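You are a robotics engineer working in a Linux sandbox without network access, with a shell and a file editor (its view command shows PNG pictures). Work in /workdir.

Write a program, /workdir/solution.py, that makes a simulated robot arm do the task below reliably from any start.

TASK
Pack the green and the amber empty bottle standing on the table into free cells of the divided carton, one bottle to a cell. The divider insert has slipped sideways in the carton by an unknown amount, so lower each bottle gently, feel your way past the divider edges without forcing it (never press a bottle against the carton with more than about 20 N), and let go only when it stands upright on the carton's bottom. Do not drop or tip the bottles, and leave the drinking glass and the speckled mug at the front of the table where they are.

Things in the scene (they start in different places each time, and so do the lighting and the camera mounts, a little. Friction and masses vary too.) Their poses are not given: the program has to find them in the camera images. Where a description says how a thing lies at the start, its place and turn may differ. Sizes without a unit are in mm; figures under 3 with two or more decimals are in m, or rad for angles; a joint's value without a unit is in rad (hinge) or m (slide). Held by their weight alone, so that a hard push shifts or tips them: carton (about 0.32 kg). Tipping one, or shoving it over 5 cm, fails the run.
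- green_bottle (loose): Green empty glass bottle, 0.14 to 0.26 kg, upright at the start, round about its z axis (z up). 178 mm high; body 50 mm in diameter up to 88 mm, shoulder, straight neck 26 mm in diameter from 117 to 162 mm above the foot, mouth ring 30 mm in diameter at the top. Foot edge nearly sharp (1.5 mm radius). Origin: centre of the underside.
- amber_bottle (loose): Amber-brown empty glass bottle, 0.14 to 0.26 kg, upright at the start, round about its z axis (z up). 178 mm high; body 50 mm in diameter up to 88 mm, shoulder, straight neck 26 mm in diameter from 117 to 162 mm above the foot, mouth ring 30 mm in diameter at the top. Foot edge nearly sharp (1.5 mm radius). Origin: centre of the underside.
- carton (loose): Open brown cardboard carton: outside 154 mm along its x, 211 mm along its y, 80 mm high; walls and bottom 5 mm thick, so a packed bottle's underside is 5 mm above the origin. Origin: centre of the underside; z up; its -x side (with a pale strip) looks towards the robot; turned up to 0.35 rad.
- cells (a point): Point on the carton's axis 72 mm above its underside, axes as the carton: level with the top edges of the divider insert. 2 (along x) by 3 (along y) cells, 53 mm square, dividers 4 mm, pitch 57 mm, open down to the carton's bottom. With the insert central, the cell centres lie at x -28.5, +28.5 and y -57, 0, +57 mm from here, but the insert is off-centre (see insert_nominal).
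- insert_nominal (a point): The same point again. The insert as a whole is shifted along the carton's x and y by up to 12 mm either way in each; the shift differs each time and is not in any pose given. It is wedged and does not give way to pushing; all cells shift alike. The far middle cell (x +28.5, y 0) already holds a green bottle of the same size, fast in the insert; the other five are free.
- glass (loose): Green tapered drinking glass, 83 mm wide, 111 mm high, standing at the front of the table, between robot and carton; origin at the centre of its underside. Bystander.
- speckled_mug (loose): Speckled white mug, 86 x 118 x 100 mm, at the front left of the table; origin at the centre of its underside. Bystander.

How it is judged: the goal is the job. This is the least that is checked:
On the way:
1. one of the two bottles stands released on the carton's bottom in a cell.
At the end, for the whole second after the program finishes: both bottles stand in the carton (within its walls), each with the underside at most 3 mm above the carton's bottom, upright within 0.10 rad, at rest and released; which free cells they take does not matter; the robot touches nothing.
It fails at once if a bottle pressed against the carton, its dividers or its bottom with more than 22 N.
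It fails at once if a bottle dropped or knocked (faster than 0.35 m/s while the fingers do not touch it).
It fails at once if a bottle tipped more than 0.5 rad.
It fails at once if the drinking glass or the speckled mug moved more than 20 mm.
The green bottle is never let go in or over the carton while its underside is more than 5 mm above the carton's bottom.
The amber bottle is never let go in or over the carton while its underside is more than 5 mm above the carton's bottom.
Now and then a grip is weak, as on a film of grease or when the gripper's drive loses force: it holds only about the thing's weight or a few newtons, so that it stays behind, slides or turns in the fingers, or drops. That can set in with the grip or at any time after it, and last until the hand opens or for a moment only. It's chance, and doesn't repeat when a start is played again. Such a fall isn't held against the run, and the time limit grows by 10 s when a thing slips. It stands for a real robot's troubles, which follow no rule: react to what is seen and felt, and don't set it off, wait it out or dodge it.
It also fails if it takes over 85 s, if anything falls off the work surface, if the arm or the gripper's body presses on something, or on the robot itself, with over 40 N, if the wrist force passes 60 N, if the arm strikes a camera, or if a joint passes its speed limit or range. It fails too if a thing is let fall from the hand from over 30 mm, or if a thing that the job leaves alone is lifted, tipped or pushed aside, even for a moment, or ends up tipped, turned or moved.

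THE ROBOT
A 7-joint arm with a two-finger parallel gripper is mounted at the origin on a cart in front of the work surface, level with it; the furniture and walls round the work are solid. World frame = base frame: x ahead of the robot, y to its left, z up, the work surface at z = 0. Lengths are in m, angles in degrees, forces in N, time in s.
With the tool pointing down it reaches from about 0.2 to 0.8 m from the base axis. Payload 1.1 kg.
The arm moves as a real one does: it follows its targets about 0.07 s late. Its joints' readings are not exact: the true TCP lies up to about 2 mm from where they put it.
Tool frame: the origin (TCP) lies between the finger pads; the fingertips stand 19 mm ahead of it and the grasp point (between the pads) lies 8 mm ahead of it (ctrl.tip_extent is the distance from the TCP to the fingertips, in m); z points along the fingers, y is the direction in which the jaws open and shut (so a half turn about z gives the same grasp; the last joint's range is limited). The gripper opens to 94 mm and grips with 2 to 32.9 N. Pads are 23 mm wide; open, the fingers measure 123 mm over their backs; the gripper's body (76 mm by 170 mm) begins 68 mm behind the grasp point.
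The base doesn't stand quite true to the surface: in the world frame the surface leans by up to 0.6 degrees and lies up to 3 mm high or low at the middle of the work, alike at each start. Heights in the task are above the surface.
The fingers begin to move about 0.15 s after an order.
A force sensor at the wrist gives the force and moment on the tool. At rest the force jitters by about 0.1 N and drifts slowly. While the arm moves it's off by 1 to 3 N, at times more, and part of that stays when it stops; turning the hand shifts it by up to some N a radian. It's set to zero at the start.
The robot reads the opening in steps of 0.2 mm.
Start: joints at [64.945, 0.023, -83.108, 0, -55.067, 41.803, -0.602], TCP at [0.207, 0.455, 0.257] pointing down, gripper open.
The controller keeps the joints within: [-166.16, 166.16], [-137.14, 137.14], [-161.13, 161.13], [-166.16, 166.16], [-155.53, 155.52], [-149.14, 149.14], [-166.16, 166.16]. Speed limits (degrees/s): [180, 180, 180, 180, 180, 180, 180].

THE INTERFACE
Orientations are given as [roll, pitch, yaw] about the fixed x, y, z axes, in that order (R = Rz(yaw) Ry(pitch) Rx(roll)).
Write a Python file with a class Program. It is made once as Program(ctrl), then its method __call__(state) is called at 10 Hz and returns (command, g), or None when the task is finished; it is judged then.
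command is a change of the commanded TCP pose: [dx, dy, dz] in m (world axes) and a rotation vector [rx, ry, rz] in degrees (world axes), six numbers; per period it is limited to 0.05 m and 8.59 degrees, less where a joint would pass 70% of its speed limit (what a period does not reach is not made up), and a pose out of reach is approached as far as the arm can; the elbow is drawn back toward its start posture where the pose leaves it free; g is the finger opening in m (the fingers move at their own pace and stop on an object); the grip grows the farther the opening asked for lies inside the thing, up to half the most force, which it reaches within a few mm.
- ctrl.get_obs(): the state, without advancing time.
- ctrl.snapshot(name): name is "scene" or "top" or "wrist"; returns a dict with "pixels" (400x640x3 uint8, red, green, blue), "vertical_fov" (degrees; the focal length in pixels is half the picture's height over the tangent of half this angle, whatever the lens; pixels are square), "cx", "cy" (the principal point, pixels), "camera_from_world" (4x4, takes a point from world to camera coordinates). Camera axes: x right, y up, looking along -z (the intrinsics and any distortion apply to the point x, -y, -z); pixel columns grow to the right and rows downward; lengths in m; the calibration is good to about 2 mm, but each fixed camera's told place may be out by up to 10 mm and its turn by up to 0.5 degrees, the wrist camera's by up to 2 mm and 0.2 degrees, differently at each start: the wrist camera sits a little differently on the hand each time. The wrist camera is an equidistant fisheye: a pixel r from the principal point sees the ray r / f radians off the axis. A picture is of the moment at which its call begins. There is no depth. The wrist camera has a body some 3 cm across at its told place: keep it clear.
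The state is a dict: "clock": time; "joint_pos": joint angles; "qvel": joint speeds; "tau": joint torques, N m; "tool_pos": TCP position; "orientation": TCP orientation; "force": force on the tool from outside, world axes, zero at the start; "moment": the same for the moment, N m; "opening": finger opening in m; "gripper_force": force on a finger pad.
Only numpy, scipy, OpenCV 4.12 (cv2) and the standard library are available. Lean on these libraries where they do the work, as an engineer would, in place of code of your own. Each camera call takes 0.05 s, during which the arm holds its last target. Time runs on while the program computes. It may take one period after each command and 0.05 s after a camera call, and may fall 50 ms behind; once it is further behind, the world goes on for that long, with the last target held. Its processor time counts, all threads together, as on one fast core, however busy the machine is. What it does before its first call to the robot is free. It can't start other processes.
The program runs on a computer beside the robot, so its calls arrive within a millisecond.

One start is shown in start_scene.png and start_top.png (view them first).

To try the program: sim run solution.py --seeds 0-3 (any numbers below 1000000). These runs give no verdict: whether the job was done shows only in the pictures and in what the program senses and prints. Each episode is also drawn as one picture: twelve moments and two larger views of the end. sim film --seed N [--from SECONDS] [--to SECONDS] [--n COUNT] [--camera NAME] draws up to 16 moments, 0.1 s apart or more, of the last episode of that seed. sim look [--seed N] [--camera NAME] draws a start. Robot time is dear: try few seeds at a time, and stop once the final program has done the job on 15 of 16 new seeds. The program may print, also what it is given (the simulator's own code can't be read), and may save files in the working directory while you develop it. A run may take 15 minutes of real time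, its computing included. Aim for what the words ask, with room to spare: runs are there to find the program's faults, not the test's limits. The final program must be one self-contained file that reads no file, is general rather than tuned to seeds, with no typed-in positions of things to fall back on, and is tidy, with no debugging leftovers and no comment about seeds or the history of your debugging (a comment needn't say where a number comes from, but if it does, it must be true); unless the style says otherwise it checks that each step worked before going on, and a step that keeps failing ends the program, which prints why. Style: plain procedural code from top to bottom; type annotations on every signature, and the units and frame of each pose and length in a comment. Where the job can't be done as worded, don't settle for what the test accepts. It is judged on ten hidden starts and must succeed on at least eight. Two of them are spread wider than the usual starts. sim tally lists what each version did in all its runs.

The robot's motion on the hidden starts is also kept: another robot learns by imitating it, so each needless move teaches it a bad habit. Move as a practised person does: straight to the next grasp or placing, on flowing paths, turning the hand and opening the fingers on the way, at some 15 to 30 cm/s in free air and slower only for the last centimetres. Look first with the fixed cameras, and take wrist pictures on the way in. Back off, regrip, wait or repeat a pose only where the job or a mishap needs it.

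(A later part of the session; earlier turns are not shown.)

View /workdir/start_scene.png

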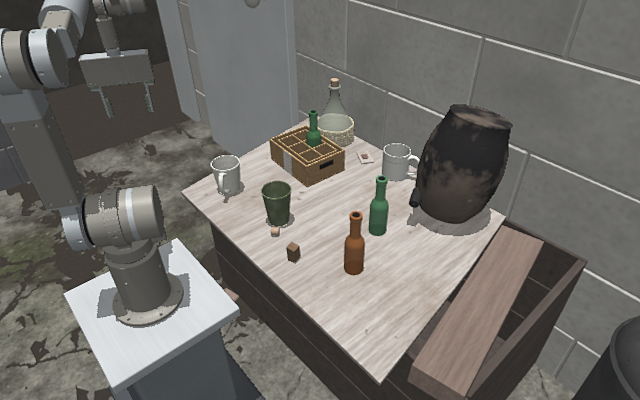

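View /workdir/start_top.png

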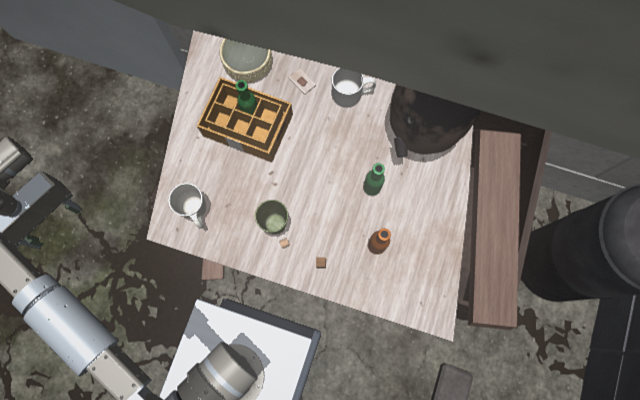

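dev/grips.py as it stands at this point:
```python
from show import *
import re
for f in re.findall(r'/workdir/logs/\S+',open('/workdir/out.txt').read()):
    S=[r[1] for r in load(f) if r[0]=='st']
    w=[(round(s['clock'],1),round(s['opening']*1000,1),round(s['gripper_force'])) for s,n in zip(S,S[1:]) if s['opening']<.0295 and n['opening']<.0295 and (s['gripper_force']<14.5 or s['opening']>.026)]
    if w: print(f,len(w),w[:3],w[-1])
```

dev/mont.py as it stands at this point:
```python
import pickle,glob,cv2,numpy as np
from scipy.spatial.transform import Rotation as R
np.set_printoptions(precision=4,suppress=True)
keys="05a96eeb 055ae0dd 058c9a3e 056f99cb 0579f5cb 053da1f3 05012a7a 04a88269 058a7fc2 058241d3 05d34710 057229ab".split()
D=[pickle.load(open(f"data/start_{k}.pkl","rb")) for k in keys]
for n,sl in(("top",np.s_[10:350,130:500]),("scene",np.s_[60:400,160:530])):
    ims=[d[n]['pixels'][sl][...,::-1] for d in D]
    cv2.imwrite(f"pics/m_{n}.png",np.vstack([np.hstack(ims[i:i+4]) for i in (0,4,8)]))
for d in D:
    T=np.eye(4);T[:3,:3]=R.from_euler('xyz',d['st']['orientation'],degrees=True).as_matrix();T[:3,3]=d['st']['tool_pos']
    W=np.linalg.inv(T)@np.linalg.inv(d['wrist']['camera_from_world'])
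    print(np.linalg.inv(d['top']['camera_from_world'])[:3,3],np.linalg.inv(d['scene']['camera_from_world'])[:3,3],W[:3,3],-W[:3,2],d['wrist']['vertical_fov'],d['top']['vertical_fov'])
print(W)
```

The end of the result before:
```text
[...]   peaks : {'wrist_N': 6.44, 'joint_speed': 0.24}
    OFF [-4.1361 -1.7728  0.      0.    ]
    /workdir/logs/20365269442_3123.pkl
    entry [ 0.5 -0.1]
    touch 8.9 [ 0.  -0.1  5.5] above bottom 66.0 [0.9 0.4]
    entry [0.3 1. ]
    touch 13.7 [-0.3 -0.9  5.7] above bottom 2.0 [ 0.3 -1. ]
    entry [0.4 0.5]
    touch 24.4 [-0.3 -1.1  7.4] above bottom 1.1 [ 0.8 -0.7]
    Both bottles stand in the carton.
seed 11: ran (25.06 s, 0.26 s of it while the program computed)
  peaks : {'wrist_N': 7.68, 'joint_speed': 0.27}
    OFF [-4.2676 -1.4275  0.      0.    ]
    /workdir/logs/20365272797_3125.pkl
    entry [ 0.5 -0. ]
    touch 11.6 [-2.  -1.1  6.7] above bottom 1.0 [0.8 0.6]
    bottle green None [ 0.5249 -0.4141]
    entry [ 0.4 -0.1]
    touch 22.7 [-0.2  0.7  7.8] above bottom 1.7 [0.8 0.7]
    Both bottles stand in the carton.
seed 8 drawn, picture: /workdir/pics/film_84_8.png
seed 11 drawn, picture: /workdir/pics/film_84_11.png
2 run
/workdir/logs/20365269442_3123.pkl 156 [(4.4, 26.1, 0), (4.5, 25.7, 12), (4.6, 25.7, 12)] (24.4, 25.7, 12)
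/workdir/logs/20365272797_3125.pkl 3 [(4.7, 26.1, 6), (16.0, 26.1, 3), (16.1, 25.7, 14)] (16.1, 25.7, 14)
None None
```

```bash
cd /workdir; cat dev/p1.py dev/p2.py dev/wrap.py dev/off.py | sed 's/_off=0.0045/_off=0.0055/' > dev/run.py; echo "SHUT=0.02587; FIRM_GRIP=0.3; SINK_OPENING[0]=.0265" >> dev/run.py; sim run dev/run.py --seeds 8 >out.txt; grep -v -e printed -e '^    insert' -e '  foot \[' -e 'bottle [a-z]* \[' out.txt | sed 's/(forces.*limit)//' | cut -c1-170; python3 dev/grips.py; grep -c DBG solution.py; grep -n 'print(' solution.py
```

```text
seed 8: ran (34.8 s, 0.3 s of it while the program computed)
  peaks : {'wrist_N': 5.65, 'joint_speed': 0.24}
    OFF [-4.1461 -3.6139  0.      0.    ]
    /workdir/logs/20788540694_3196.pkl
    entry [0.1 1.3]
    touch 9.0 [0.7 0.3 5. ] above bottom 67.0 [0.7 0.7]
    entry [0.4 0.2]
    touch 13.7 [0.  0.8 6.5] above bottom 1.1 [0.1 1. ]
    entry [0.4 0.8]
    touch 22.4 [-0.1 -0.6  3.9] above bottom 66.8 [ 0.5 -0.9]
    entry [ 0.8 -0. ]
    touch 25.0 [-0.2  0.4  6.5] above bottom 66.6 [0.8 0.6]
    entry [0.6 0.2]
    touch 27.6 [-0.3  1.   6. ] above bottom 65.8 [-0.1  1. ]
    entry [0.4 0.3]
    touch 32.4 [ 0.7 -0.2  5.9] above bottom 1.6 [1. 0.]
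    Both bottles stand in the carton.
seed 8 drawn, picture: /workdir/pics/film_85_8.png
1 run
/workdir/logs/20788540694_3196.pkl 233 [(4.4, 26.5, 0), (4.5, 25.9, 1), (4.6, 25.9, 2)] (32.4, 25.9, 2)
0
709:            print(f"The grip on the {colour} bottle is poor; gripping again.")
712:            print(f"The {colour} bottle slipped out of the fingers.")
738:    print("Both bottles stand in the carton.")
754:            print(f"Stopped: {failure}.")
```

```bash
cd /workdir && wc -l solution.py && cat solution.py
```

```bash
cd /workdir && sim run solution.py --seeds 200-203 2>&1 | tail -60
```

```text
755 solution.py
"""Pack the green and the amber bottle into two free cells of the divided carton.

The fixed cameras find the carton and the bottles. Wrist pictures taken on the way in refine
them and line the held bottle's foot up with its cell; the wrist force guides the rest.

Units: m, rad, N, s. Positions are in the world (base) frame unless a comment says otherwise.
A "foot" is the centre of a bottle's underside. An "insert" pose is [x, y, z, yaw] of the
middle of the divider insert, level with its top edges. A "shot" is a camera snapshot.
"""
from dataclasses import dataclass, field
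from typing import Any, Generator

import cv2
import numpy as np
from numpy import ndarray
from scipy.ndimage import map_coordinates
from scipy.optimize import least_squares
from scipy.spatial.transform import Rotation

Command = tuple[ndarray, float]  # TCP change (m, degrees; world axes), finger opening (m)
Steps = Generator[Command, None, Any]

# Bottle, as rings round its axis: heights above the foot and radii (m).
RING_Z = np.array([1, 8, 16, 26, 38, 50, 62, 75, 88, 92, 96, 100, 105, 110, 117, 128, 140, 152,
                   163, 170, 177]) / 1000
RING_R = np.array([25, 25, 25, 25, 25, 25, 25, 25, 25, 24.4, 22.8, 20.5, 17.5, 14.8, 13, 13, 13,
                   13, 15, 15, 15]) / 1000
BOTTLE_HEIGHT = 0.178
REDNESS_SIGN = {"green": -1.0, "amber": 1.0}

# Carton and insert (m; x and y in the insert's frame, heights above the table).
CARTON_SIZE = np.array([0.154, 0.211])
CARTON_BOTTOM = 0.005
INSERT_TOP = 0.072
DIVIDER_HALF_WIDTH = 0.002
DIVIDERS = (np.array([-0.057, 0.0, 0.057]), np.array([-0.0855, -0.0285, 0.0285, 0.0855]))
FILLED_CELL = np.array([0.0285, 0.0])
# The two corners nearest the robot: no bottle stands next to them, so the fingers have room.
TARGET_CELLS = (np.array([-0.0285, 0.057]), np.array([-0.0285, -0.057]))

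# The part of the world within the arm's reach that is searched: centre and half size (m).
SEARCH_CENTRE = np.array([0.52, -0.03])
SEARCH_HALF = np.array([0.30, 0.50])

# Hand.
HAND_YAW = np.radians(145)  # tool pointing down, the wrist camera leading towards the bottles
FAR_YAW, FAR_X = np.radians(190), 0.585  # farther out, the hand keeps its flat side to the back of the table
GRIP_HEIGHT = 0.150  # TCP above the foot: tips on the neck, mouth ring in the pads' grooves
PASS_HEIGHT = BOTTLE_HEIGHT + 0.055  # empty hand's TCP above the table when it passes over bottles
OPEN, SHUT = 0.052, 0.012  # finger openings asked for
# The grooves narrow towards the tips. In a weak grip the bottle sinks until its mouth ring seats
# in them; if it sinks farther, the ring spreads the fingers. Finger openings, and the most that
# the foot can then be below the TCP:
SINK_OPENING = np.array([0.0261, 0.0269, 0.0283, 0.0289, 0.0293])
SINK_DEPTH = np.array([0.158, 0.162, 0.165, 0.169, 0.181])
SENSOR_BEHIND_TCP = 0.128  # the wrist moment is taken about this point of the tool's axis

# Motion.
PERIOD = 0.1
FREE_SPEED, LOWER_SPEED, CREEP_SPEED = 0.28, 0.07, 0.012  # m/s
RAMP = 0.5  # s to reach free speed
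CARRY_HEIGHT = 0.135  # foot above the table: clears the carton, the glass and the mug
HOVER_HEIGHT = 0.014  # lowest possible foot above the insert after the carry: clears the carton's rim
TOUCH_FORCE = 2.4  # N, upward, that stops the lowering
RESTING_FORCE = 0.9  # N, upward, that shows that the bottle's weight is being carried
FIRM_GRIP = 6.0  # N on a pad
ATTEMPTS, FEELS = 4, 10  # grasps per bottle; touches on the dividers per grasp


class Failure(Exception):
    """A step that could not be done; the message says why."""


# ---------------------------------------------------------------- camera geometry

def turn(yaw: float) -> ndarray:
    """2x2 rotation by yaw (rad)."""
    return np.array([[np.cos(yaw), -np.sin(yaw)], [np.sin(yaw), np.cos(yaw)]])


def take_shot(ctrl: Any, name: str) -> dict:
    """A snapshot, with its focal length (pixels) and lens type added."""
    shot = ctrl.snapshot(name)
    focal = shot["pixels"].shape[0] / 2 / np.tan(np.radians(shot["vertical_fov"]) / 2)
    return dict(shot, focal=focal, fisheye=name == "wrist")


def project(shot: dict, xy: ndarray, z: float) -> ndarray:
    """Pixels (column, row) of the world points xy (..., 2) at height z."""
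    pose = shot["camera_from_world"]
    point = (xy @ pose[:3, :2].T + z * pose[:3, 2] + pose[:3, 3]) * [1, -1, -1]
    off_axis = np.hypot(point[..., 0], point[..., 1]) + 1e-12
    scale = np.arctan2(off_axis, point[..., 2]) / off_axis if shot["fisheye"] else 1 / point[..., 2]
    return point[..., :2] * (shot["focal"] * scale)[..., None] + [shot["cx"], shot["cy"]]


def sight_lines(shot: dict, pixels: ndarray) -> ndarray:
    """World rays of pixels (n, 2), as (n, 2, 2): xy at z = 0, and change of xy per m of z."""
    plane = (pixels - [shot["cx"], shot["cy"]]) / shot["focal"]
    if shot["fisheye"]:
        angle = np.linalg.norm(plane, axis=1, keepdims=True) + 1e-12
        plane = plane * np.tan(angle) / angle
    pose = np.linalg.inv(shot["camera_from_world"])
    ray = np.c_[plane[:, 0], -plane[:, 1], -np.ones(len(plane))] @ pose[:3, :3].T
    slope = ray[:, :2] / ray[:, 2:]
    return np.stack([pose[:2, 3] - slope * pose[2, 3], slope], axis=1)


def lattice(half: ndarray, step: float) -> ndarray:
    """Points (nx, ny, 2), step (m) apart, that cover -half..half (m) and include the origin."""
    axes = [np.arange(-n, n + 1) * step for n in np.round(half / step)]
    return np.stack(np.meshgrid(*axes, indexing="ij"), axis=-1)


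def sample(shot: dict, image: ndarray, xy: ndarray, z: float) -> ndarray:
    """The image's values where the world points xy (a, b, 2) at height z are seen."""
    return cv2.remap(image, project(shot, xy, z).astype(np.float32), None, cv2.INTER_LINEAR)


def peak(score: ndarray) -> tuple:
    """Index of the largest value."""
    return np.unravel_index(np.argmax(score), score.shape)


# ---------------------------------------------------------------- finding the carton and its insert

def coloured_ground(shot: dict, xy: ndarray) -> ndarray:
    """For each of the points xy (a, b, 2), 0 to 1: a strongly coloured thing as high as the carton is there."""
    pixels = cv2.blur(shot["pixels"], (3, 3)).astype(np.float32)
    table = np.percentile(sample(shot, pixels, xy, 0.0), 75, axis=(0, 1)).astype(np.float32)
    saturation = cv2.cvtColor(pixels / table, cv2.COLOR_RGB2HSV)[..., 1]  # white-balanced on the table
    strongest = np.percentile(sample(shot, saturation, xy, 0.0), 98.5)
    coloured = np.clip((saturation / max(strongest, 0.15) - 0.4) / 0.25, 0, 1)
    return np.minimum(sample(shot, coloured, xy, 0.01), sample(shot, coloured, xy, INSERT_TOP))


def find_carton(shots: list[dict]) -> ndarray:
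    """Rough insert pose from the fixed cameras, each of which may see only part of the carton."""
    step = 0.004
    xy = SEARCH_CENTRE + lattice(SEARCH_HALF, step)
    plan_view = np.mean([coloured_ground(shot, xy) for shot in shots], axis=0)
    best_score, best = 0.0, None
    for yaw in np.arange(-0.6, 0.61, 0.04):
        outside = (np.abs(lattice(np.array([0.14, 0.14]), step) @ turn(yaw)) - CARTON_SIZE / 2).max(-1)
        box, margin = outside < 0, (outside > 0.004) & (outside < 0.02)
        template = box / box.sum() - 0.5 * margin / margin.sum()
        score = cv2.filter2D(plan_view, -1, template, borderType=cv2.BORDER_CONSTANT)
        if score.max() > best_score:
            best_score, best = score.max(), np.r_[xy[peak(score)], INSERT_TOP, yaw]
    if best_score < 0.25:
        raise Failure("the fixed cameras do not see the carton")
    return best


def log_brightness(shot: dict) -> ndarray:
    """Log of the red channel, in which contrast is alike in light and in shadow."""
    return np.log(shot["pixels"][..., 0].astype(np.float32) + 8)


def match_insert(shot: dict, guess: ndarray) -> ndarray:
    """Insert pose within 30 mm of the guess whose grid best covers thin bright lines."""
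    step, reach = 0.002, 0.030
    half = np.array([DIVIDERS[0][-1], DIVIDERS[1][-1]]) + step
    grid = lattice(half, step)
    template = np.zeros(grid.shape[:2], np.float32)
    for axis in (0, 1):
        template[np.abs(grid[..., axis, None] - DIVIDERS[axis]).min(-1) < DIVIDER_HALF_WIDTH] = 1
    brightness, shifts = log_brightness(shot), lattice(np.array([reach, reach]), step)
    best_score, best = -np.inf, guess
    for yaw in guess[3] + np.arange(-0.075, 0.08, 0.025):
        view = sample(shot, brightness, guess[:2] + lattice(half + reach, step) @ turn(yaw).T, guess[2])
        ridges = np.minimum(cv2.morphologyEx(view, cv2.MORPH_TOPHAT, np.ones((5, 5))), 0.4)
        score = cv2.matchTemplate(ridges, template, cv2.TM_CCOEFF)
        if score.max() > best_score:
            best_score = score.max()
            best = np.r_[guess[:2] + turn(yaw) @ shifts[peak(score)], guess[2], yaw]
    return best


def fit_insert(shot: dict, guess: ndarray) -> ndarray | None:
    """Insert pose fitted to the edges of the divider tops in a wrist shot; None if not seen."""
    edges = np.array([(axis, line, side, along) for axis in (0, 1) for line in DIVIDERS[axis]
                      for side in (-1, 1)
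                      for along in np.arange(DIVIDERS[1 - axis][0] + 0.005, DIVIDERS[1 - axis][-1], 0.003)])
    axis, line, side, along = edges.T
    normal = np.c_[1 - axis, axis]  # insert frame
    points = normal * (line + side * DIVIDER_HALF_WIDTH)[:, None] + normal[:, ::-1] * along[:, None]
    brightness = cv2.GaussianBlur(log_brightness(shot), (0, 0), 0.6)
    insert = guess
    for reach in (0.0035, 0.002):
        offsets = np.arange(-reach, reach + 1e-6, 0.0002)
        across = points[:, None] + (normal * side[:, None])[:, None] * offsets[:, None]
        across = insert[:2] + across @ turn(insert[3]).T
        profile = sample(shot, brightness, across, insert[2])
        fall = cv2.blur(profile[:, :-6] - profile[:, 6:], (3, 1))
        steepest = fall.argmax(axis=1)
        seen = (fall.max(axis=1) > 0.1) & (steepest > 0) & (steepest < fall.shape[1] - 1)
        if seen.sum() < 120:
            return None
        lines = sight_lines(shot, project(shot, across[seen, steepest[seen] + 3], insert[2]))

        def misfit(p: ndarray) -> ndarray:
            """Edge errors (mm) for the insert pose p[:4] and the dividers' half width p[4] (m)."""
            local = (lines[:, 0] + lines[:, 1] * p[2] - p[:2]) @ turn(p[3])
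            return ((local * normal[seen]).sum(axis=1) - line[seen] - side[seen] * p[4]) * 1000

        fit = least_squares(misfit, np.r_[insert, DIVIDER_HALF_WIDTH], loss="cauchy", f_scale=0.3,
                            x_scale=0.002, max_nfev=15)
        insert = fit.x[:4]
    agreeing = axis[seen][np.abs(fit.fun) < 0.5]
    if min((agreeing == 0).sum(), (agreeing == 1).sum()) < 45 or abs(insert[2] - INSERT_TOP) > 0.012:
        return None
    return insert


def cell_centre(insert: ndarray, cell: ndarray) -> ndarray:
    """World xy of a point given in the insert's frame."""
    return insert[:2] + turn(insert[3]) @ cell


# ---------------------------------------------------------------- finding the bottles

def bottle_tint(shot: dict, colour: str) -> ndarray:
    """An image that is higher on a bottle of this colour than on the table or the carton."""
    red, green, _ = cv2.split(shot["pixels"].astype(np.float32))
    return REDNESS_SIGN[colour] * (red - green) / (red + green + 10)


def ring_gaps(lines: ndarray, foot: ndarray, lean: ndarray) -> ndarray:
    """How far (m) each sight line passes outside each ring of a bottle; lean is its axis's xy per m of z."""
    at_foot = lines[:, 0] + lines[:, 1] * foot[2] - foot[:2]
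    slope = lines[:, 1] - lean
    x, y = at_foot[:, :1] + slope[:, :1] * RING_Z, at_foot[:, 1:] + slope[:, 1:] * RING_Z
    return np.sqrt(x * x + y * y) - RING_R


def tint_edges(shot: dict, colour: str, foot: ndarray, reach: float) -> ndarray:
    """Colour edges that may belong to a bottle within reach (m) of foot.

    Returned as (2, n, 2, 2): their sight lines, and the sight lines one pixel inward.
    """
    tint = cv2.GaussianBlur(bottle_tint(shot, colour), (0, 0), 1.1)
    gx, gy = cv2.Sobel(tint, -1, 1, 0, scale=1 / 8), cv2.Sobel(tint, -1, 0, 1, scale=1 / 8)
    edges = cv2.Canny((gx * 1e4).astype(np.int16), (gy * 1e4).astype(np.int16), 50, 90, L2gradient=True)
    rows, columns = np.nonzero(edges)
    pixels = np.c_[columns, rows].astype(float)
    near = np.abs(ring_gaps(sight_lines(shot, pixels), foot, np.zeros(2)).min(axis=1)) < reach + 0.004
    pixels, inward = pixels[near], np.c_[gx[rows, columns], gy[rows, columns]][near]
    inward /= np.linalg.norm(inward, axis=1, keepdims=True)
    strength = cv2.magnitude(gx, gy)
    before, at, after = (map_coordinates(strength, (pixels + k * inward).T[::-1], order=1) for k in (-1, 0, 1))
    pixels += inward * np.clip((after - before) / (2 * (2 * at - before - after) + 1e-9), -0.5, 0.5)[:, None]
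    return np.stack([sight_lines(shot, pixels), sight_lines(shot, pixels + inward)])


def on_outline(edges: ndarray, foot: ndarray, lean: ndarray, tolerance: float) -> ndarray:
    """Which edges lie within tolerance (m) of the bottle's outline and face the same way."""
    gap, inner_gap = (ring_gaps(lines, foot, lean).min(axis=1) for lines in edges)
    return (np.abs(gap) < tolerance) & (gap - inner_gap > 0.0003)


def fit_bottle(shot: dict, colour: str, guess: ndarray, reach: float, neck: ndarray | None = None,
               slack: float = 0.0) -> ndarray | None:
    """Foot of the bottle whose outline is seen within reach (m) of the guess; None if there is none.

    The foot lies at the guessed height or up to slack (m) lower. The bottle is upright, unless the
    point neck is given through which its axis passes.
    """
    def lean(foot: ndarray) -> ndarray:
        return np.zeros(2) if neck is None else (neck[:2] - foot[:2]) / (neck[2] - foot[2])

    edges = tint_edges(shot, colour, guess, reach)
    trials = guess + np.pad(lattice(np.array([reach, reach]), 0.004).reshape(-1, 2), ((0, 0), (0, 1)))
    some = edges[:, ::edges.shape[1] * len(trials) // 50000 + 1]
    foot = max(trials, key=lambda trial: on_outline(some, trial, lean(trial), 0.0025).sum())
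    bounds = ([-np.inf, -np.inf, guess[2] - slack - 0.0002, -np.inf], [np.inf, np.inf, guess[2] + 0.0002, np.inf])
    fine, fewest = (0.0015, 80) if shot["fisheye"] else (0.003, 30)  # the fixed cameras are far away
    for tolerance in (0.004, fine):
        lines = edges[0, on_outline(edges, foot, lean(foot), tolerance)]
        if len(lines) < fewest:
            return None

        def misfit(p: ndarray) -> ndarray:
            """Errors (mm) for the foot p[:3] and the outline's apparent swelling p[3] (m)."""
            return 1000 * np.r_[ring_gaps(lines, p[:3], lean(p)).min(axis=1) - p[3], p[3]]

        foot = least_squares(misfit, np.r_[foot, 0], bounds=bounds, method="dogbox", loss="soft_l1",
                             f_scale=0.4, x_scale=0.002, max_nfev=12).x[:3]
< truncated lines 290-443 >
...cene.loose = {other: xy + error for other, xy in scene.loose.items()}
        if not scene.insert_seen:
            scene.insert = scene.insert + np.r_[error, 0, 0]
    scene.loose[colour], scene.bottle_seen = foot[:2], True
    return True


def choose_yaw(scene: Scene, colour: str) -> float:
    """The hand yaw nearest the usual one at which the open fingers miss the other bottles."""
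    def room(yaw: float) -> float:
        offsets = (np.array(other_bottles(scene, colour)) - scene.loose[colour]) @ turn(yaw)  # hand's axes
        gaps = np.maximum(np.abs(offsets) - [0.012, OPEN / 2 + 0.025], 0)
        return min(0.035, np.linalg.norm(gaps, axis=1).min())

    usual = HAND_YAW if scene.loose[colour][0] < FAR_X else FAR_YAW
    return max(usual + np.radians([0, 15, -15, 30, -30, 45]), key=room)


def reach_neck(robot: Robot, scene: Scene, colour: str) -> Steps:
    """Bring the open fingers round the bottle's neck, looking on the way.

    Returns False, without going down, if the bottle is not seen.
    """
    robot.opening = OPEN
    across = np.r_[scene.loose[colour] - robot.position[:2], 0]
    rise = table_height(scene) + PASS_HEIGHT - robot.position[2] if np.linalg.norm(across) > 0.015 else 0.0
    facing = Rotation.from_euler("xyz", [np.pi, 0, choose_yaw(scene, colour)])
    swing = (facing * robot.rotation.inv()).as_rotvec()
    shares = pace(max(np.linalg.norm(across), 0.25 * np.linalg.norm(swing)))
    shift(robot, up(rise), periods=2 if rise > 0 else len(shares))
    blend(robot, np.outer(shares, np.r_[across, swing]), len(robot.plan) - 2 if rise > 0.02 else 0)

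    seen = False
    for distance in (0.13, 0.04, 0.001):  # pictures taken at speed may be blurred: the last one counts
        while np.linalg.norm(to_go(robot)[:2]) > distance:
            yield from step(robot)
        shot = take_shot(robot.ctrl, "wrist")
        found = sight_standing(scene, shot, colour, 0.012 if seen else 0.028)
        if not scene.insert_seen:
            sight_insert(scene, shot)
        neck = np.r_[scene.loose[colour], table_height(scene) + GRIP_HEIGHT]
        if seen:
            aim_at(robot, neck)
        elif found:
            above = np.r_[neck[:2], robot.position[2] + to_go(robot)[2]]
            aim_at(robot, above)
            shift(robot, neck - above, len(robot.plan) - 2)
            seen = True
        yield from step(robot)
    yield from finish(robot)
    return seen


def close_fingers(robot: Robot, scene: Scene, colour: str) -> Steps:
    """Grip the neck; returns the grip, or None unless it is firm, with the mouth ring in the grooves."""
    robot.opening = SHUT
    for _ in range(8):
        before = robot.state["opening"]
        yield from step(robot)
        opening = robot.state["opening"]
        on_neck = 0.023 < opening < SINK_OPENING[0] and abs(opening - before) < 0.0005
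        if on_neck and robot.state["gripper_force"] > FIRM_GRIP:
            return Grip(colour, np.array([0, 0, robot.state["tool_pos"][2] - table_height(scene)]), SINK_DEPTH[0])
    return None


def open_fingers(robot: Robot) -> Steps:
    """Let go, and wait until the fingers are clear of the mouth ring."""
    robot.opening = OPEN
    for _ in range(15):
        yield from step(robot)
        if robot.state["opening"] > 0.036:
            return
    raise Failure("the fingers do not open")


# ---------------------------------------------------------------- carrying it

def held_foot(robot: Robot, grip: Grip) -> ndarray:
    """Where the held bottle's foot is now, if it has not sunk."""
    return robot.state["tool_pos"] + measured_rotation(robot.state).apply(grip.foot)


def slack_of(grip: Grip) -> float:
    """How far (m) the held bottle may have sunk."""
    return max(0.002, grip.deepest - grip.foot[2])


def feel_grip(robot: Robot, grip: Grip) -> float:
    """Follow the bottle's sliding by the finger opening; returns how far (m) it may newly have sunk."""
    if robot.state["opening"] < 0.022:
        raise Dropped
    sunk = max(0.0, np.interp(robot.state["opening"], SINK_OPENING, SINK_DEPTH) - grip.deepest)
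    grip.deepest += sunk
    return sunk


def sight_held(robot: Robot, scene: Scene, grip: Grip) -> None:
    """Measure the held foot and the insert in one wrist picture, so that the camera's errors cancel."""
    shot = take_shot(robot.ctrl, "wrist")
    table = table_height(scene)
    sight_insert(scene, shot)
    grip.foot[2] -= table_height(scene) - table  # the foot stood on the table when it was gripped
    tcp = robot.state["tool_pos"]
    foot = fit_bottle(shot, grip.colour, held_foot(robot, grip), 0.012, tcp, slack_of(grip))
    if foot is not None:
        grip.foot[:2] = measured_rotation(robot.state).inv().apply(foot - tcp)[:2]


def hover(robot: Robot, scene: Scene, grip: Grip, cell: ndarray) -> ndarray:
    """The TCP position that holds the foot just above a cell (insert frame)."""
    xy = cell_centre(scene.insert, cell) - robot.rotation.apply(grip.foot)[:2]
    return np.r_[xy, scene.insert[2] + HOVER_HEIGHT + grip.deepest]


def route(start: ndarray, end: ndarray, bottles: list[ndarray]) -> ndarray | None:
    """The shortest arc (n, 2) from start to end (xy) that keeps a held bottle off the others (xy)."""
    s = np.linspace(0, 1, 60)[:, None]
    bends = (start + end) / 2 + lattice(np.array([0.24, 0.24]), 0.02).reshape(-1, 1, 2)
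    arcs = (1 - s) ** 2 * start + 2 * s * (1 - s) * bends + s ** 2 * end
    clear = arcs[..., 0].max(axis=1) < max(start[0], end[0]) + 0.01  # never towards the back of the table
    for xy in bottles:
        wanted = min(0.065, np.linalg.norm(start - xy) - 0.002, np.linalg.norm(end - xy) - 0.002)
        clear &= np.linalg.norm(arcs - xy, axis=-1).min(axis=1) > wanted
    lengths = np.linalg.norm(np.diff(arcs, axis=1), axis=-1).sum(axis=1)
    return arcs[clear][lengths[clear].argmin()] if clear.any() else None


def plan_carry(robot: Robot, goal: ndarray, bottles: list[ndarray]) -> None:
    """Plan one flowing move of the TCP: up, round the other bottles (xy) or else over them, down to goal."""
    start = robot.position
    arc, lift = route(start[:2], goal[:2], bottles), CARRY_HEIGHT
    if arc is None:
        arc, lift = np.array([start[:2], goal[:2]]), BOTTLE_HEIGHT + 0.04
    along = np.r_[0, np.linalg.norm(np.diff(arc, axis=0), axis=1).cumsum()]
    stations = np.r_[0, pace(along[-1]).cumsum()] * along[-1]
    points = np.stack([np.interp(stations, along, coordinate) for coordinate in arc.T], axis=1)
    shift(robot, up(lift))
    blend(robot, np.pad(np.diff(points, axis=0), ((0, 0), (0, 4))), len(robot.plan) - 4)
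    shift(robot, up(goal[2] - start[2] - lift), len(robot.plan) - 3)


def carry(robot: Robot, scene: Scene, grip: Grip, cell: ndarray) -> Steps:
    """Carry the bottle to just above its cell, looking on the way.

    Returns False, with the move halted, if the grip gives way while the bottle is being lifted.
    """
    start = robot.position
    plan_carry(robot, hover(robot, scene, grip, cell), other_bottles(scene, grip.colour))
    for distance in (0.19, 0.04, 0.008):
        while np.linalg.norm(to_go(robot)) > distance or held_foot(robot, grip)[2] < scene.insert[2]:
            sunk = feel_grip(robot, grip)
            failing = robot.state["gripper_force"] < FIRM_GRIP or robot.state["opening"] > SINK_OPENING[2]
            if failing and np.linalg.norm(robot.position[:2] - start[:2]) < 0.002:
                halt(robot)
                return False
            if sunk:
                shift(robot, up(sunk))
            yield from step(robot)
        sight_held(robot, scene, grip)
        aim_at(robot, hover(robot, scene, grip, cell))
        yield from step(robot)
    if not scene.insert_seen:
        raise Failure("the wrist camera does not find the carton's dividers")
    return True


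# ---------------------------------------------------------------- lowering it

def lower(robot: Robot, grip: Grip, levels: list[float]) -> Steps:
    """Lower the bottle, creeping wherever its foot may meet one of the levels (z, highest first).

    Stops on a touch or just below the last level, and returns the change of the wrist's
    [force, moment] since the bottle hung free, measured at rest.
    """
    robot.plan[:, 2] = 0
    speed, hanging = 0.0, robot.loads[-5:]
    while True:
        feel_grip(robot, grip)
        free_load = np.median(hanging[-12:], axis=0)
        force = (np.array(robot.loads[-3:]) - free_load)[:, :3]
        # Rubbing along a divider also pushes upward, but in step with a sideways force.
        support = force[:, 2] - np.minimum(0.6 * np.hypot(force[:, 0], force[:, 1]), 2.0)
        height = robot.position[2] - grip.foot[2]
        near_end, at_end = height < levels[-1] + slack_of(grip) + 0.004, height < levels[-1] - 0.006
        # In a slippery grip a caught bottle slides up, and pushes back with little more than its weight.
        sliding_up = support.min() > RESTING_FORCE and not near_end
        if at_end or sliding_up or support[-1] > TOUCH_FORCE:
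            yield from step(robot, 2)
            touch = np.mean(robot.loads[-2:], axis=0) - free_load
            if at_end or touch[2] > RESTING_FORCE * (2 if near_end else 1):
                return touch
            speed = 0.0
        level = next((z for z in levels if height > z - 0.004), levels[-1])
        clear = height - level - slack_of(grip) - 0.001
        if clear > 0:
            hanging.append(robot.loads[-1])
        most = min(speed + 0.03, LOWER_SPEED) if support[-2:].min() < RESTING_FORCE else 0.0
        speed = max(CREEP_SPEED, min(0.5 * clear / PERIOD, most))
        blend(robot, np.r_[up(-speed * PERIOD), 0, 0, 0][None])
        yield from step(robot)


def way_off_divider(touch: ndarray, grip: Grip) -> ndarray:
    """Unit xy direction away from what the foot's rim has caught on, from the touch's [force, moment]."""
    moment = touch[3:] - np.cross(up(-grip.foot[2] - SENSOR_BEHIND_TCP), touch[:3])  # about the foot
    away = np.array([moment[1], -moment[0]]) / RING_R[0] + touch[:2]
    return away / (np.linalg.norm(away) + 1e-9)


def lower_into_cell(robot: Robot, scene: Scene, grip: Grip, cell: ndarray) -> Steps:
    """Feel the bottle past the dividers until it stands on the carton's bottom."""
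    nudge = np.zeros(3)
    for _ in range(FEELS):
        top, bottom = scene.insert[2], table_height(scene) + CARTON_BOTTOM
        touch = yield from lower(robot, grip, [top, bottom])
        height = held_foot(robot, grip)[2]
        if height < bottom + slack_of(grip) + 0.007:
            if touch[2] < RESTING_FORCE:
                raise Failure(f"the {grip.colour} bottle meets no bottom in its cell")
            return
        grip.foot[2] -= np.clip(top - height, 0, 0.004)  # it may have been pushed up in the fingers
        nudge[:2] += 0.0015 * way_off_divider(touch, grip)
        # Rise to the hover again: the joints stick, and follow a shorter move poorly.
        shift(robot, up(hover(robot, scene, grip, cell)[2] - robot.position[2]))
        yield from finish(robot)
        yield from step(robot)
        sight_held(robot, scene, grip)
        aim_at(robot, hover(robot, scene, grip, cell) + nudge)
        yield from step(robot, 3)
    raise Failure(f"the {grip.colour} bottle keeps catching on the dividers")


# ---------------------------------------------------------------- the job

def find_again(robot: Robot, scene: Scene, colour: str) -> ndarray:
    """Place (xy) of a bottle that is lost: below the hand, or else wherever a fixed camera sees it."""
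    below = np.r_[robot.position[:2], table_height(scene)]
    foot = fit_bottle(take_shot(robot.ctrl, "wrist"), colour, below, 0.028)
    if foot is not None:
        return foot[:2]
    return find_bottle([take_shot(robot.ctrl, camera) for camera in ("top", "scene")], colour, scene.insert)


def withdraw(robot: Robot, scene: Scene) -> Steps:
    """Raise the open hand until it is clear of the bottles."""
    rise = table_height(scene) + PASS_HEIGHT - robot.position[2] - to_go(robot)[2]
    shift(robot, up(max(rise, 0.0)))
    yield from finish(robot)


def pack_bottle(robot: Robot, scene: Scene, colour: str, cell: ndarray) -> Steps:
    """Stand a loose bottle in the cell (insert frame) and let go; grip again after a mishap."""
    for _ in range(ATTEMPTS):
        if not (yield from reach_neck(robot, scene, colour)):
            yield from withdraw(robot, scene)
            scene.loose[colour] = find_again(robot, scene, colour)
            continue
        grip = yield from close_fingers(robot, scene, colour)
        try:
            if grip is not None:
                if (yield from carry(robot, scene, grip, cell)):
                    yield from lower_into_cell(robot, scene, grip, cell)
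                    yield from open_fingers(robot)
                    return
                yield from finish(robot)
                yield from lower(robot, grip, [table_height(scene)])
            print(f"The grip on the {colour} bottle is poor; gripping again.")
            yield from open_fingers(robot)
        except Dropped:
            print(f"The {colour} bottle slipped out of the fingers.")
            halt(robot)
            yield from open_fingers(robot)
            yield from withdraw(robot, scene)
            scene.loose[colour] = find_again(robot, scene, colour)
            if np.linalg.norm(scene.loose[colour] - cell_centre(scene.insert, cell)) < 0.008:
                return
    raise Failure(f"the {colour} bottle could not be gripped and carried in {ATTEMPTS} attempts")


def survey(ctrl: Any) -> Scene:
    """Find the carton and both bottles with the fixed cameras."""
    shots = [take_shot(ctrl, camera) for camera in ("top", "scene")]
    insert = match_insert(shots[0], find_carton(shots))
    return Scene(insert, {colour: find_bottle(shots, colour, insert) for colour in REDNESS_SIGN}, [FILLED_CELL])


def pack_bottles(robot: Robot) -> Steps:
    """The whole job: the bottle nearer the carton goes first, into the farther cell."""
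    scene = survey(robot.ctrl)
    order = sorted(scene.loose, key=lambda colour: np.linalg.norm(scene.loose[colour] - scene.insert[:2]))
    for colour, cell in zip(order, TARGET_CELLS):
        yield from pack_bottle(robot, scene, colour, cell)
        del scene.loose[colour]
        scene.filled.append(cell)
    yield from withdraw(robot, scene)
    print("Both bottles stand in the carton.")


class Program:
    """Sends one command of the job per call."""

    def __init__(self, ctrl: Any) -> None:
        state = ctrl.get_obs()
        self.robot = Robot(ctrl, state, np.array(state["tool_pos"]), measured_rotation(state), OPEN)
        self.job = pack_bottles(self.robot)

    def __call__(self, state: dict) -> Command | None:
        self.robot.state = state
        try:
            return next(self.job, None)
        except Failure as failure:
            print(f"Stopped: {failure}.")
            return None
```

```text
seed 200: ran (26.27 s, 0.28 s of it while the program computed)
  peaks (forces smoothed over 0.04 s; joint_speed as a share of its limit): {'wrist_N': 6.89, 'joint_speed': 0.24}
  printed:
    Both bottles stand in the carton.
seed 201: ran (25.49 s, 0.19 s of it while the program computed)
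  peaks (forces smoothed over 0.04 s; joint_speed as a share of its limit): {'wrist_N': 7.61, 'joint_speed': 0.25}
  printed:
    Both bottles stand in the carton.
seed 202: ran (24.26 s, 0.46 s of it while the program computed)
  peaks (forces smoothed over 0.04 s; joint_speed as a share of its limit): {'wrist_N': 5.34, 'joint_speed': 0.25}
  printed:
    Both bottles stand in the carton.
seed 203: ran (24.03 s, 0.23 s of it while the program computed)
  peaks (forces smoothed over 0.04 s; joint_speed as a share of its limit): {'wrist_N': 7.85, 'joint_speed': 0.3}
  printed:
    Both bottles stand in the carton.
seed 200 drawn, picture: /workdir/pics/film_89_200.png
seed 201 drawn, picture: /workdir/pics/film_89_201.png
seed 202 drawn, picture: /workdir/pics/film_89_202.png
seed 203 drawn, picture: /workdir/pics/film_89_203.png
4 run
```

View /workdir/pics/film_89_200.png

```bash
cd /workdir && sim run solution.py --seeds 204-209 2>&1 | tail -60
```

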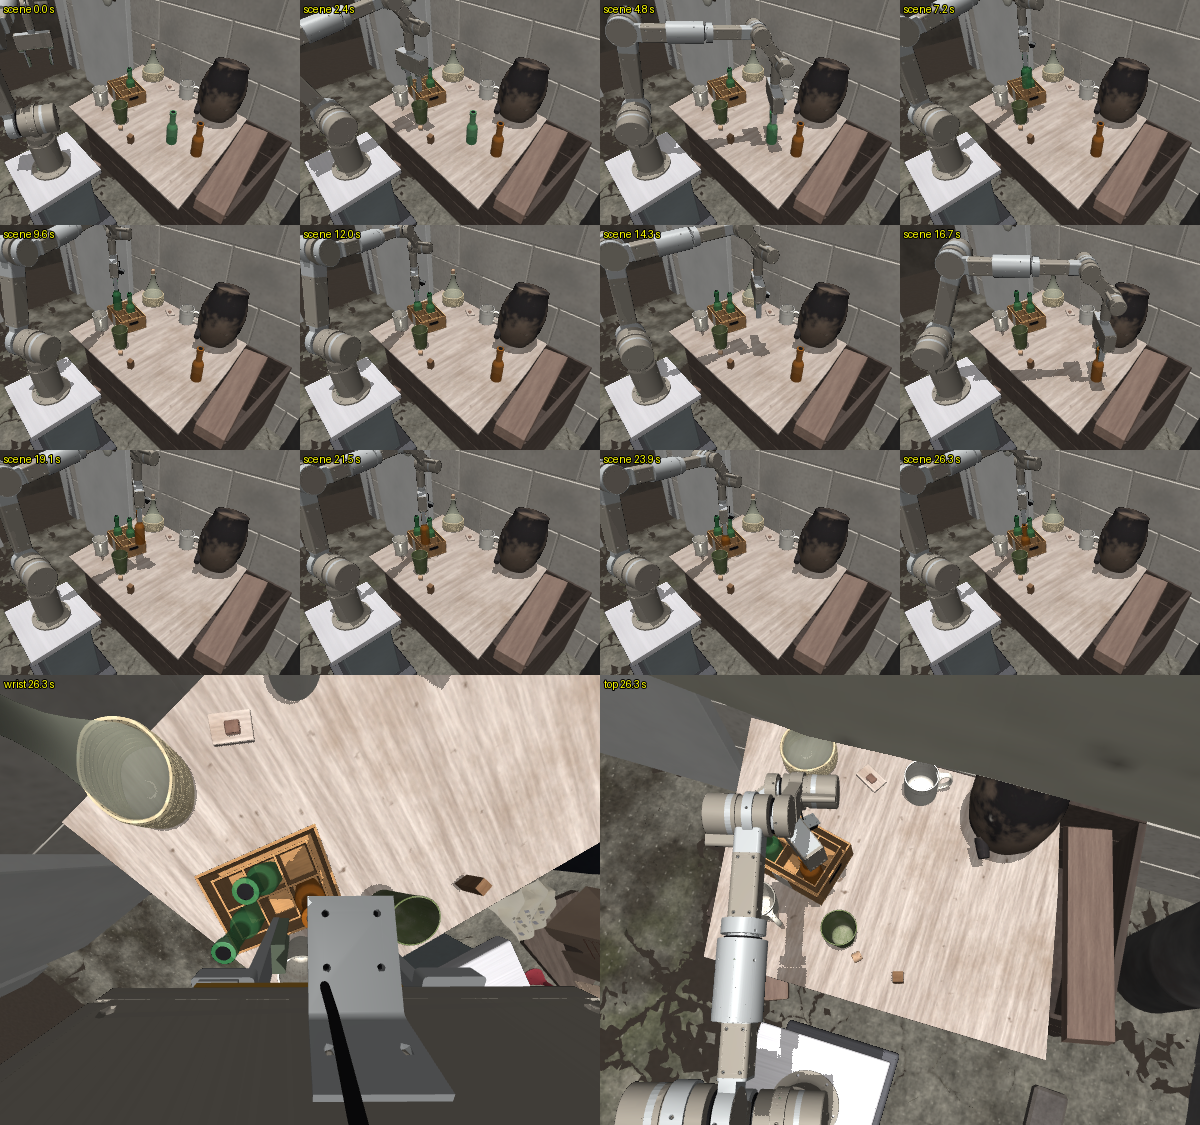

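```text
seed 204: ran (24.71 s, 0.31 s of it while the program computed)
  peaks (forces smoothed over 0.04 s; joint_speed as a share of its limit): {'wrist_N': 4.26, 'joint_speed': 0.24}
  printed:
    Both bottles stand in the carton.
seed 205: ran (24.13 s, 0.23 s of it while the program computed)
  peaks (forces smoothed over 0.04 s; joint_speed as a share of its limit): {'wrist_N': 4.15, 'joint_speed': 0.27}
  printed:
    Both bottles stand in the carton.
seed 206: ran (24.49 s, 0.19 s of it while the program computed)
  peaks (forces smoothed over 0.04 s; joint_speed as a share of its limit): {'wrist_N': 7.98, 'joint_speed': 0.29}
  printed:
    Both bottles stand in the carton.
seed 207: ran (26.19 s, 0.19 s of it while the program computed)
  peaks (forces smoothed over 0.04 s; joint_speed as a share of its limit): {'wrist_N': 7.28, 'joint_speed': 0.24}
  printed:
    Both bottles stand in the carton.
seed 208: ran (23.03 s, 0.23 s of it while the program computed)
  peaks (forces smoothed over 0.04 s; joint_speed as a share of its limit): {'wrist_N': 4.59, 'joint_speed': 0.21}
  printed:
    Both bottles stand in the carton.
seed 209: ran (24.67 s, 0.27 s of it while the program computed)
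  peaks (forces smoothed over 0.04 s; joint_speed as a share of its limit): {'wrist_N': 8.06, 'joint_speed': 0.2}
  printed:
    Both bottles stand in the carton.
seed 204 drawn, picture: /workdir/pics/film_95_204.png
seed 205 drawn, picture: /workdir/pics/film_95_205.png
seed 206 drawn, picture: /workdir/pics/film_95_206.png
seed 207 drawn, picture: /workdir/pics/film_95_207.png
seed 208 drawn, picture: /workdir/pics/film_95_208.png
seed 209 drawn, picture: /workdir/pics/film_95_209.png
6 run
```

```bash
cd /workdir && sim run solution.py --seeds 210-215 2>&1 | tail -60
cat > dev/mont.py <<'E'
import cv2,glob,numpy as np,os
for name,seeds in (("a",range(200,208)),("b",range(208,216))):
    rows=[]
    for s in seeds:
        f=max(glob.glob(f"pics/film_*_{s}.png"),key=os.path.getmtime)
        im=cv2.imread(f)
        a=im[0:225,0:300]; b=im[450:675,900:1200]; w=cv2.resize(im[760:1030,120:480],(300,225))
        rows.append(np.hstack([a,b,w]).copy()); cv2.putText(rows[-1],str(s),(605,20),0,0.7,(0,255,255),2)
    cv2.imwrite(f"dev/end_{name}.png",np.hstack([np.vstack(rows[:4]),np.vstack(rows[4:])]))
E
python3 dev/mont.py
```

```text
seed 210: ran (24.82 s, 0.42 s of it while the program computed)
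  peaks (forces smoothed over 0.04 s; joint_speed as a share of its limit): {'wrist_N': 6.72, 'joint_speed': 0.24}
  printed:
    Both bottles stand in the carton.
seed 211: ran (22.56 s, 0.26 s of it while the program computed)
  peaks (forces smoothed over 0.04 s; joint_speed as a share of its limit): {'wrist_N': 7.7, 'joint_speed': 0.35}
  printed:
    Both bottles stand in the carton.
seed 212: ran (22.97 s, 0.28 s of it while the program computed)
  peaks (forces smoothed over 0.04 s; joint_speed as a share of its limit): {'wrist_N': 6.67, 'joint_speed': 0.25}
  printed:
    Both bottles stand in the carton.
seed 213: ran (24.74 s, 0.24 s of it while the program computed)
  peaks (forces smoothed over 0.04 s; joint_speed as a share of its limit): {'wrist_N': 5.44, 'joint_speed': 0.24}
  printed:
    Both bottles stand in the carton.
seed 214: ran (24.64 s, 0.34 s of it while the program computed)
  peaks (forces smoothed over 0.04 s; joint_speed as a share of its limit): {'wrist_N': 6.01, 'joint_speed': 0.2}
  printed:
    Both bottles stand in the carton.
seed 215: ran (24.86 s, 0.26 s of it while the program computed)
  peaks (forces smoothed over 0.04 s; joint_speed as a share of its limit): {'wrist_N': 7.47, 'joint_speed': 0.25}
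  printed:
    Both bottles stand in the carton.
seed 210 drawn, picture: /workdir/pics/film_101_210.png
seed 211 drawn, picture: /workdir/pics/film_101_211.png
seed 212 drawn, picture: /workdir/pics/film_101_212.png
seed 213 drawn, picture: /workdir/pics/film_101_213.png
seed 214 drawn, picture: /workdir/pics/film_101_214.png
seed 215 drawn, picture: /workdir/pics/film_101_215.png
6 run
```

View /workdir/dev/end_a.png

View /workdir/dev/end_b.png

```bash
cd /workdir && sim tally | tail -40; grep -n -i -E "dbg|seed|open\(" solution.py
```

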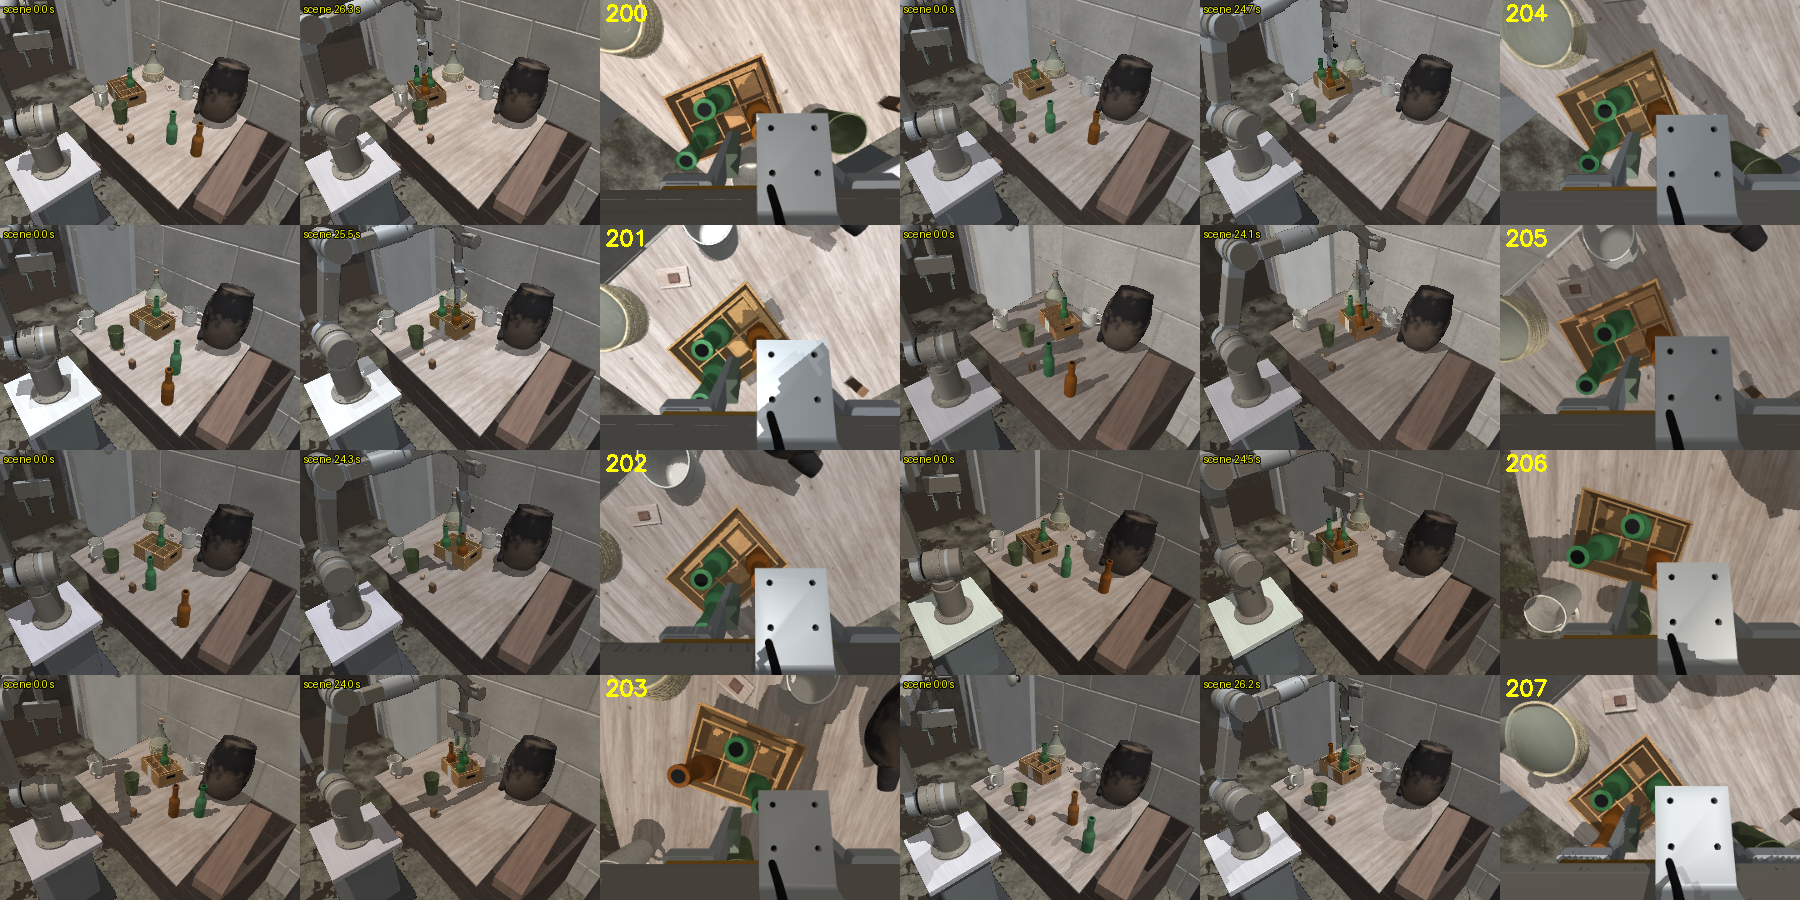

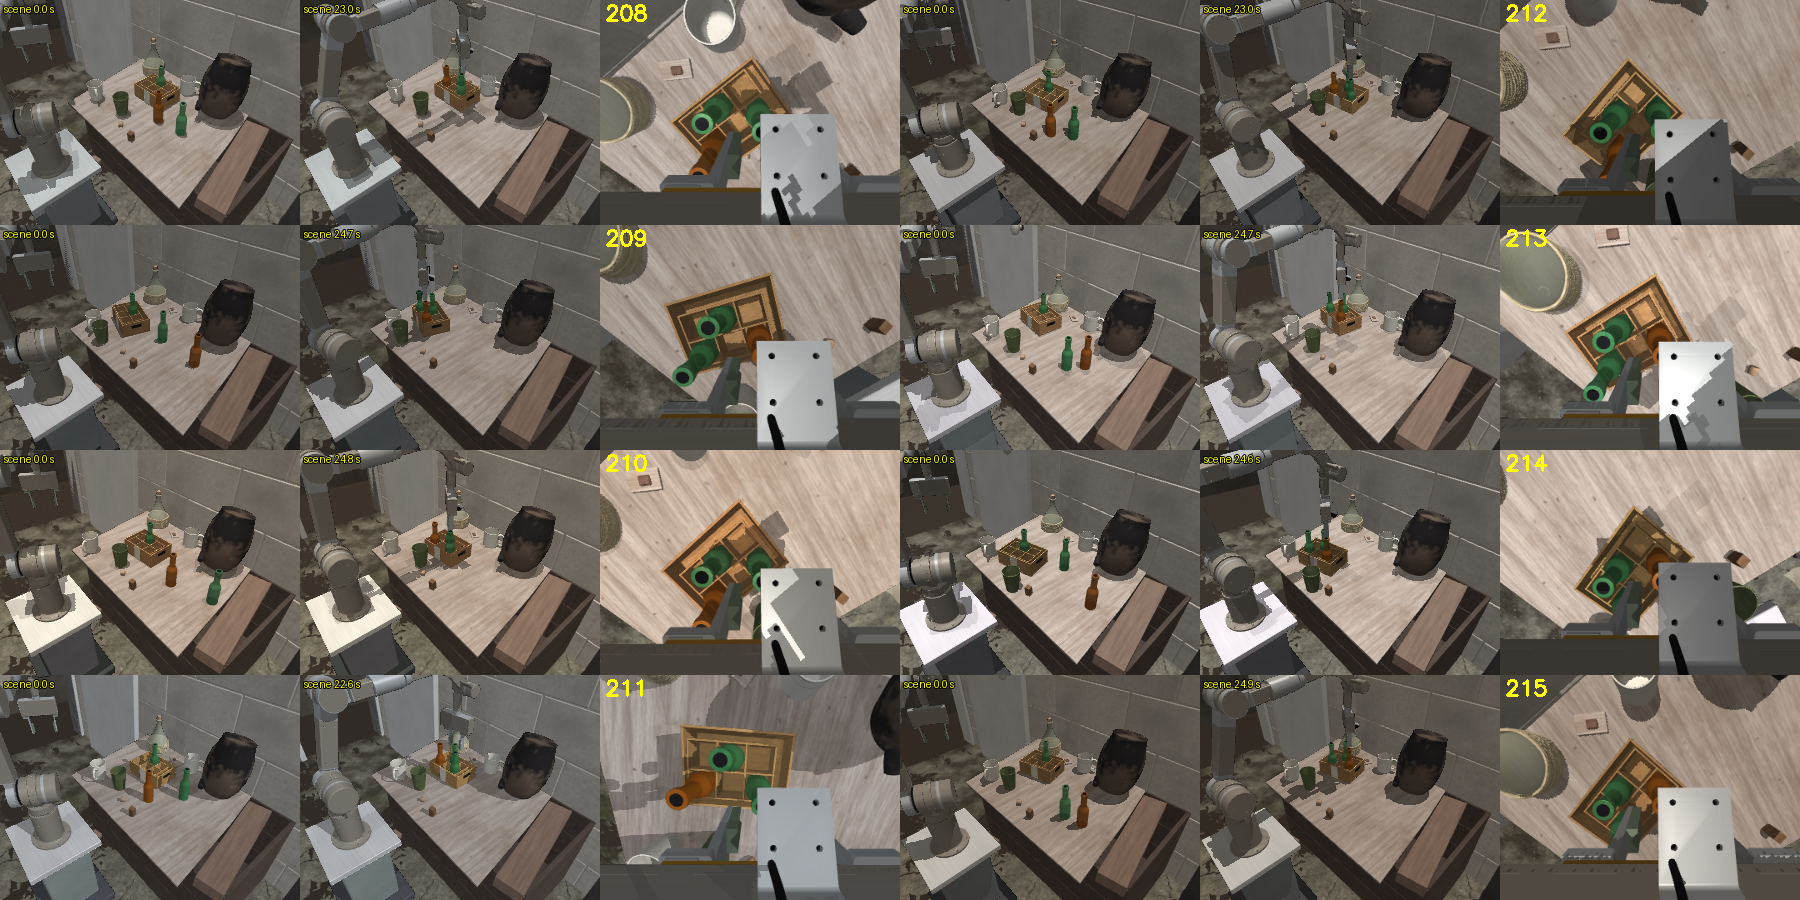

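```text
versions 1-5: 49 runs
version 6, dev/ey.py: 1 runs, on seeds 6; peak wrist force 5 N, highest fall 0 mm, largest shift of a thing to be left alone 0 mm
version 7, dev/run.py: 4 runs, on seeds 4-5,7,10; peak wrist force 60 N, highest fall 0 mm, largest shift of a thing to be left alone 0 mm
version 8, dev/run.py: 4 runs, on seeds 4-5,7,11; peak wrist force 8 N, highest fall 0 mm, largest shift of a thing to be left alone 0 mm
version 9, dev/run.py: 12 runs, on seeds 12-23; peak wrist force 25 N, highest fall 0 mm, largest shift of a thing to be left alone 0 mm
version 10, dev/run.py: 4 runs, on seeds 2,6,15,19; peak wrist force 7 N, highest fall 0 mm, largest shift of a thing to be left alone 0 mm
version 11, dev/run.py: 1 runs, on seeds 24; peak wrist force 8 N, highest fall 4 mm, largest shift of a thing to be left alone 0 mm
version 12, dev/run.py: 1 runs, on seeds 24; peak wrist force 12 N, highest fall 0 mm, largest shift of a thing to be left alone 0 mm
version 13, dev/run.py: 2 runs, on seeds 19,24; peak wrist force 8 N, highest fall 0 mm, largest shift of a thing to be left alone 0 mm
version 14, dev/run.py: 4 runs, on seeds 120-123; peak wrist force 9 N, highest fall 0 mm, largest shift of a thing to be left alone 0 mm
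version 15, dev/run.py: 2 runs, on seeds 8,11; peak wrist force 8 N, highest fall 0 mm, largest shift of a thing to be left alone 0 mm
version 16, dev/run.py: 1 runs, on seeds 8; peak wrist force 6 N, highest fall 0 mm, largest shift of a thing to be left alone 0 mm
version 17, solution.py as it stands: 16 runs, on seeds 200-215; peak wrist force 8 N, highest fall 0 mm, largest shift of a thing to be left alone 0 mm
```

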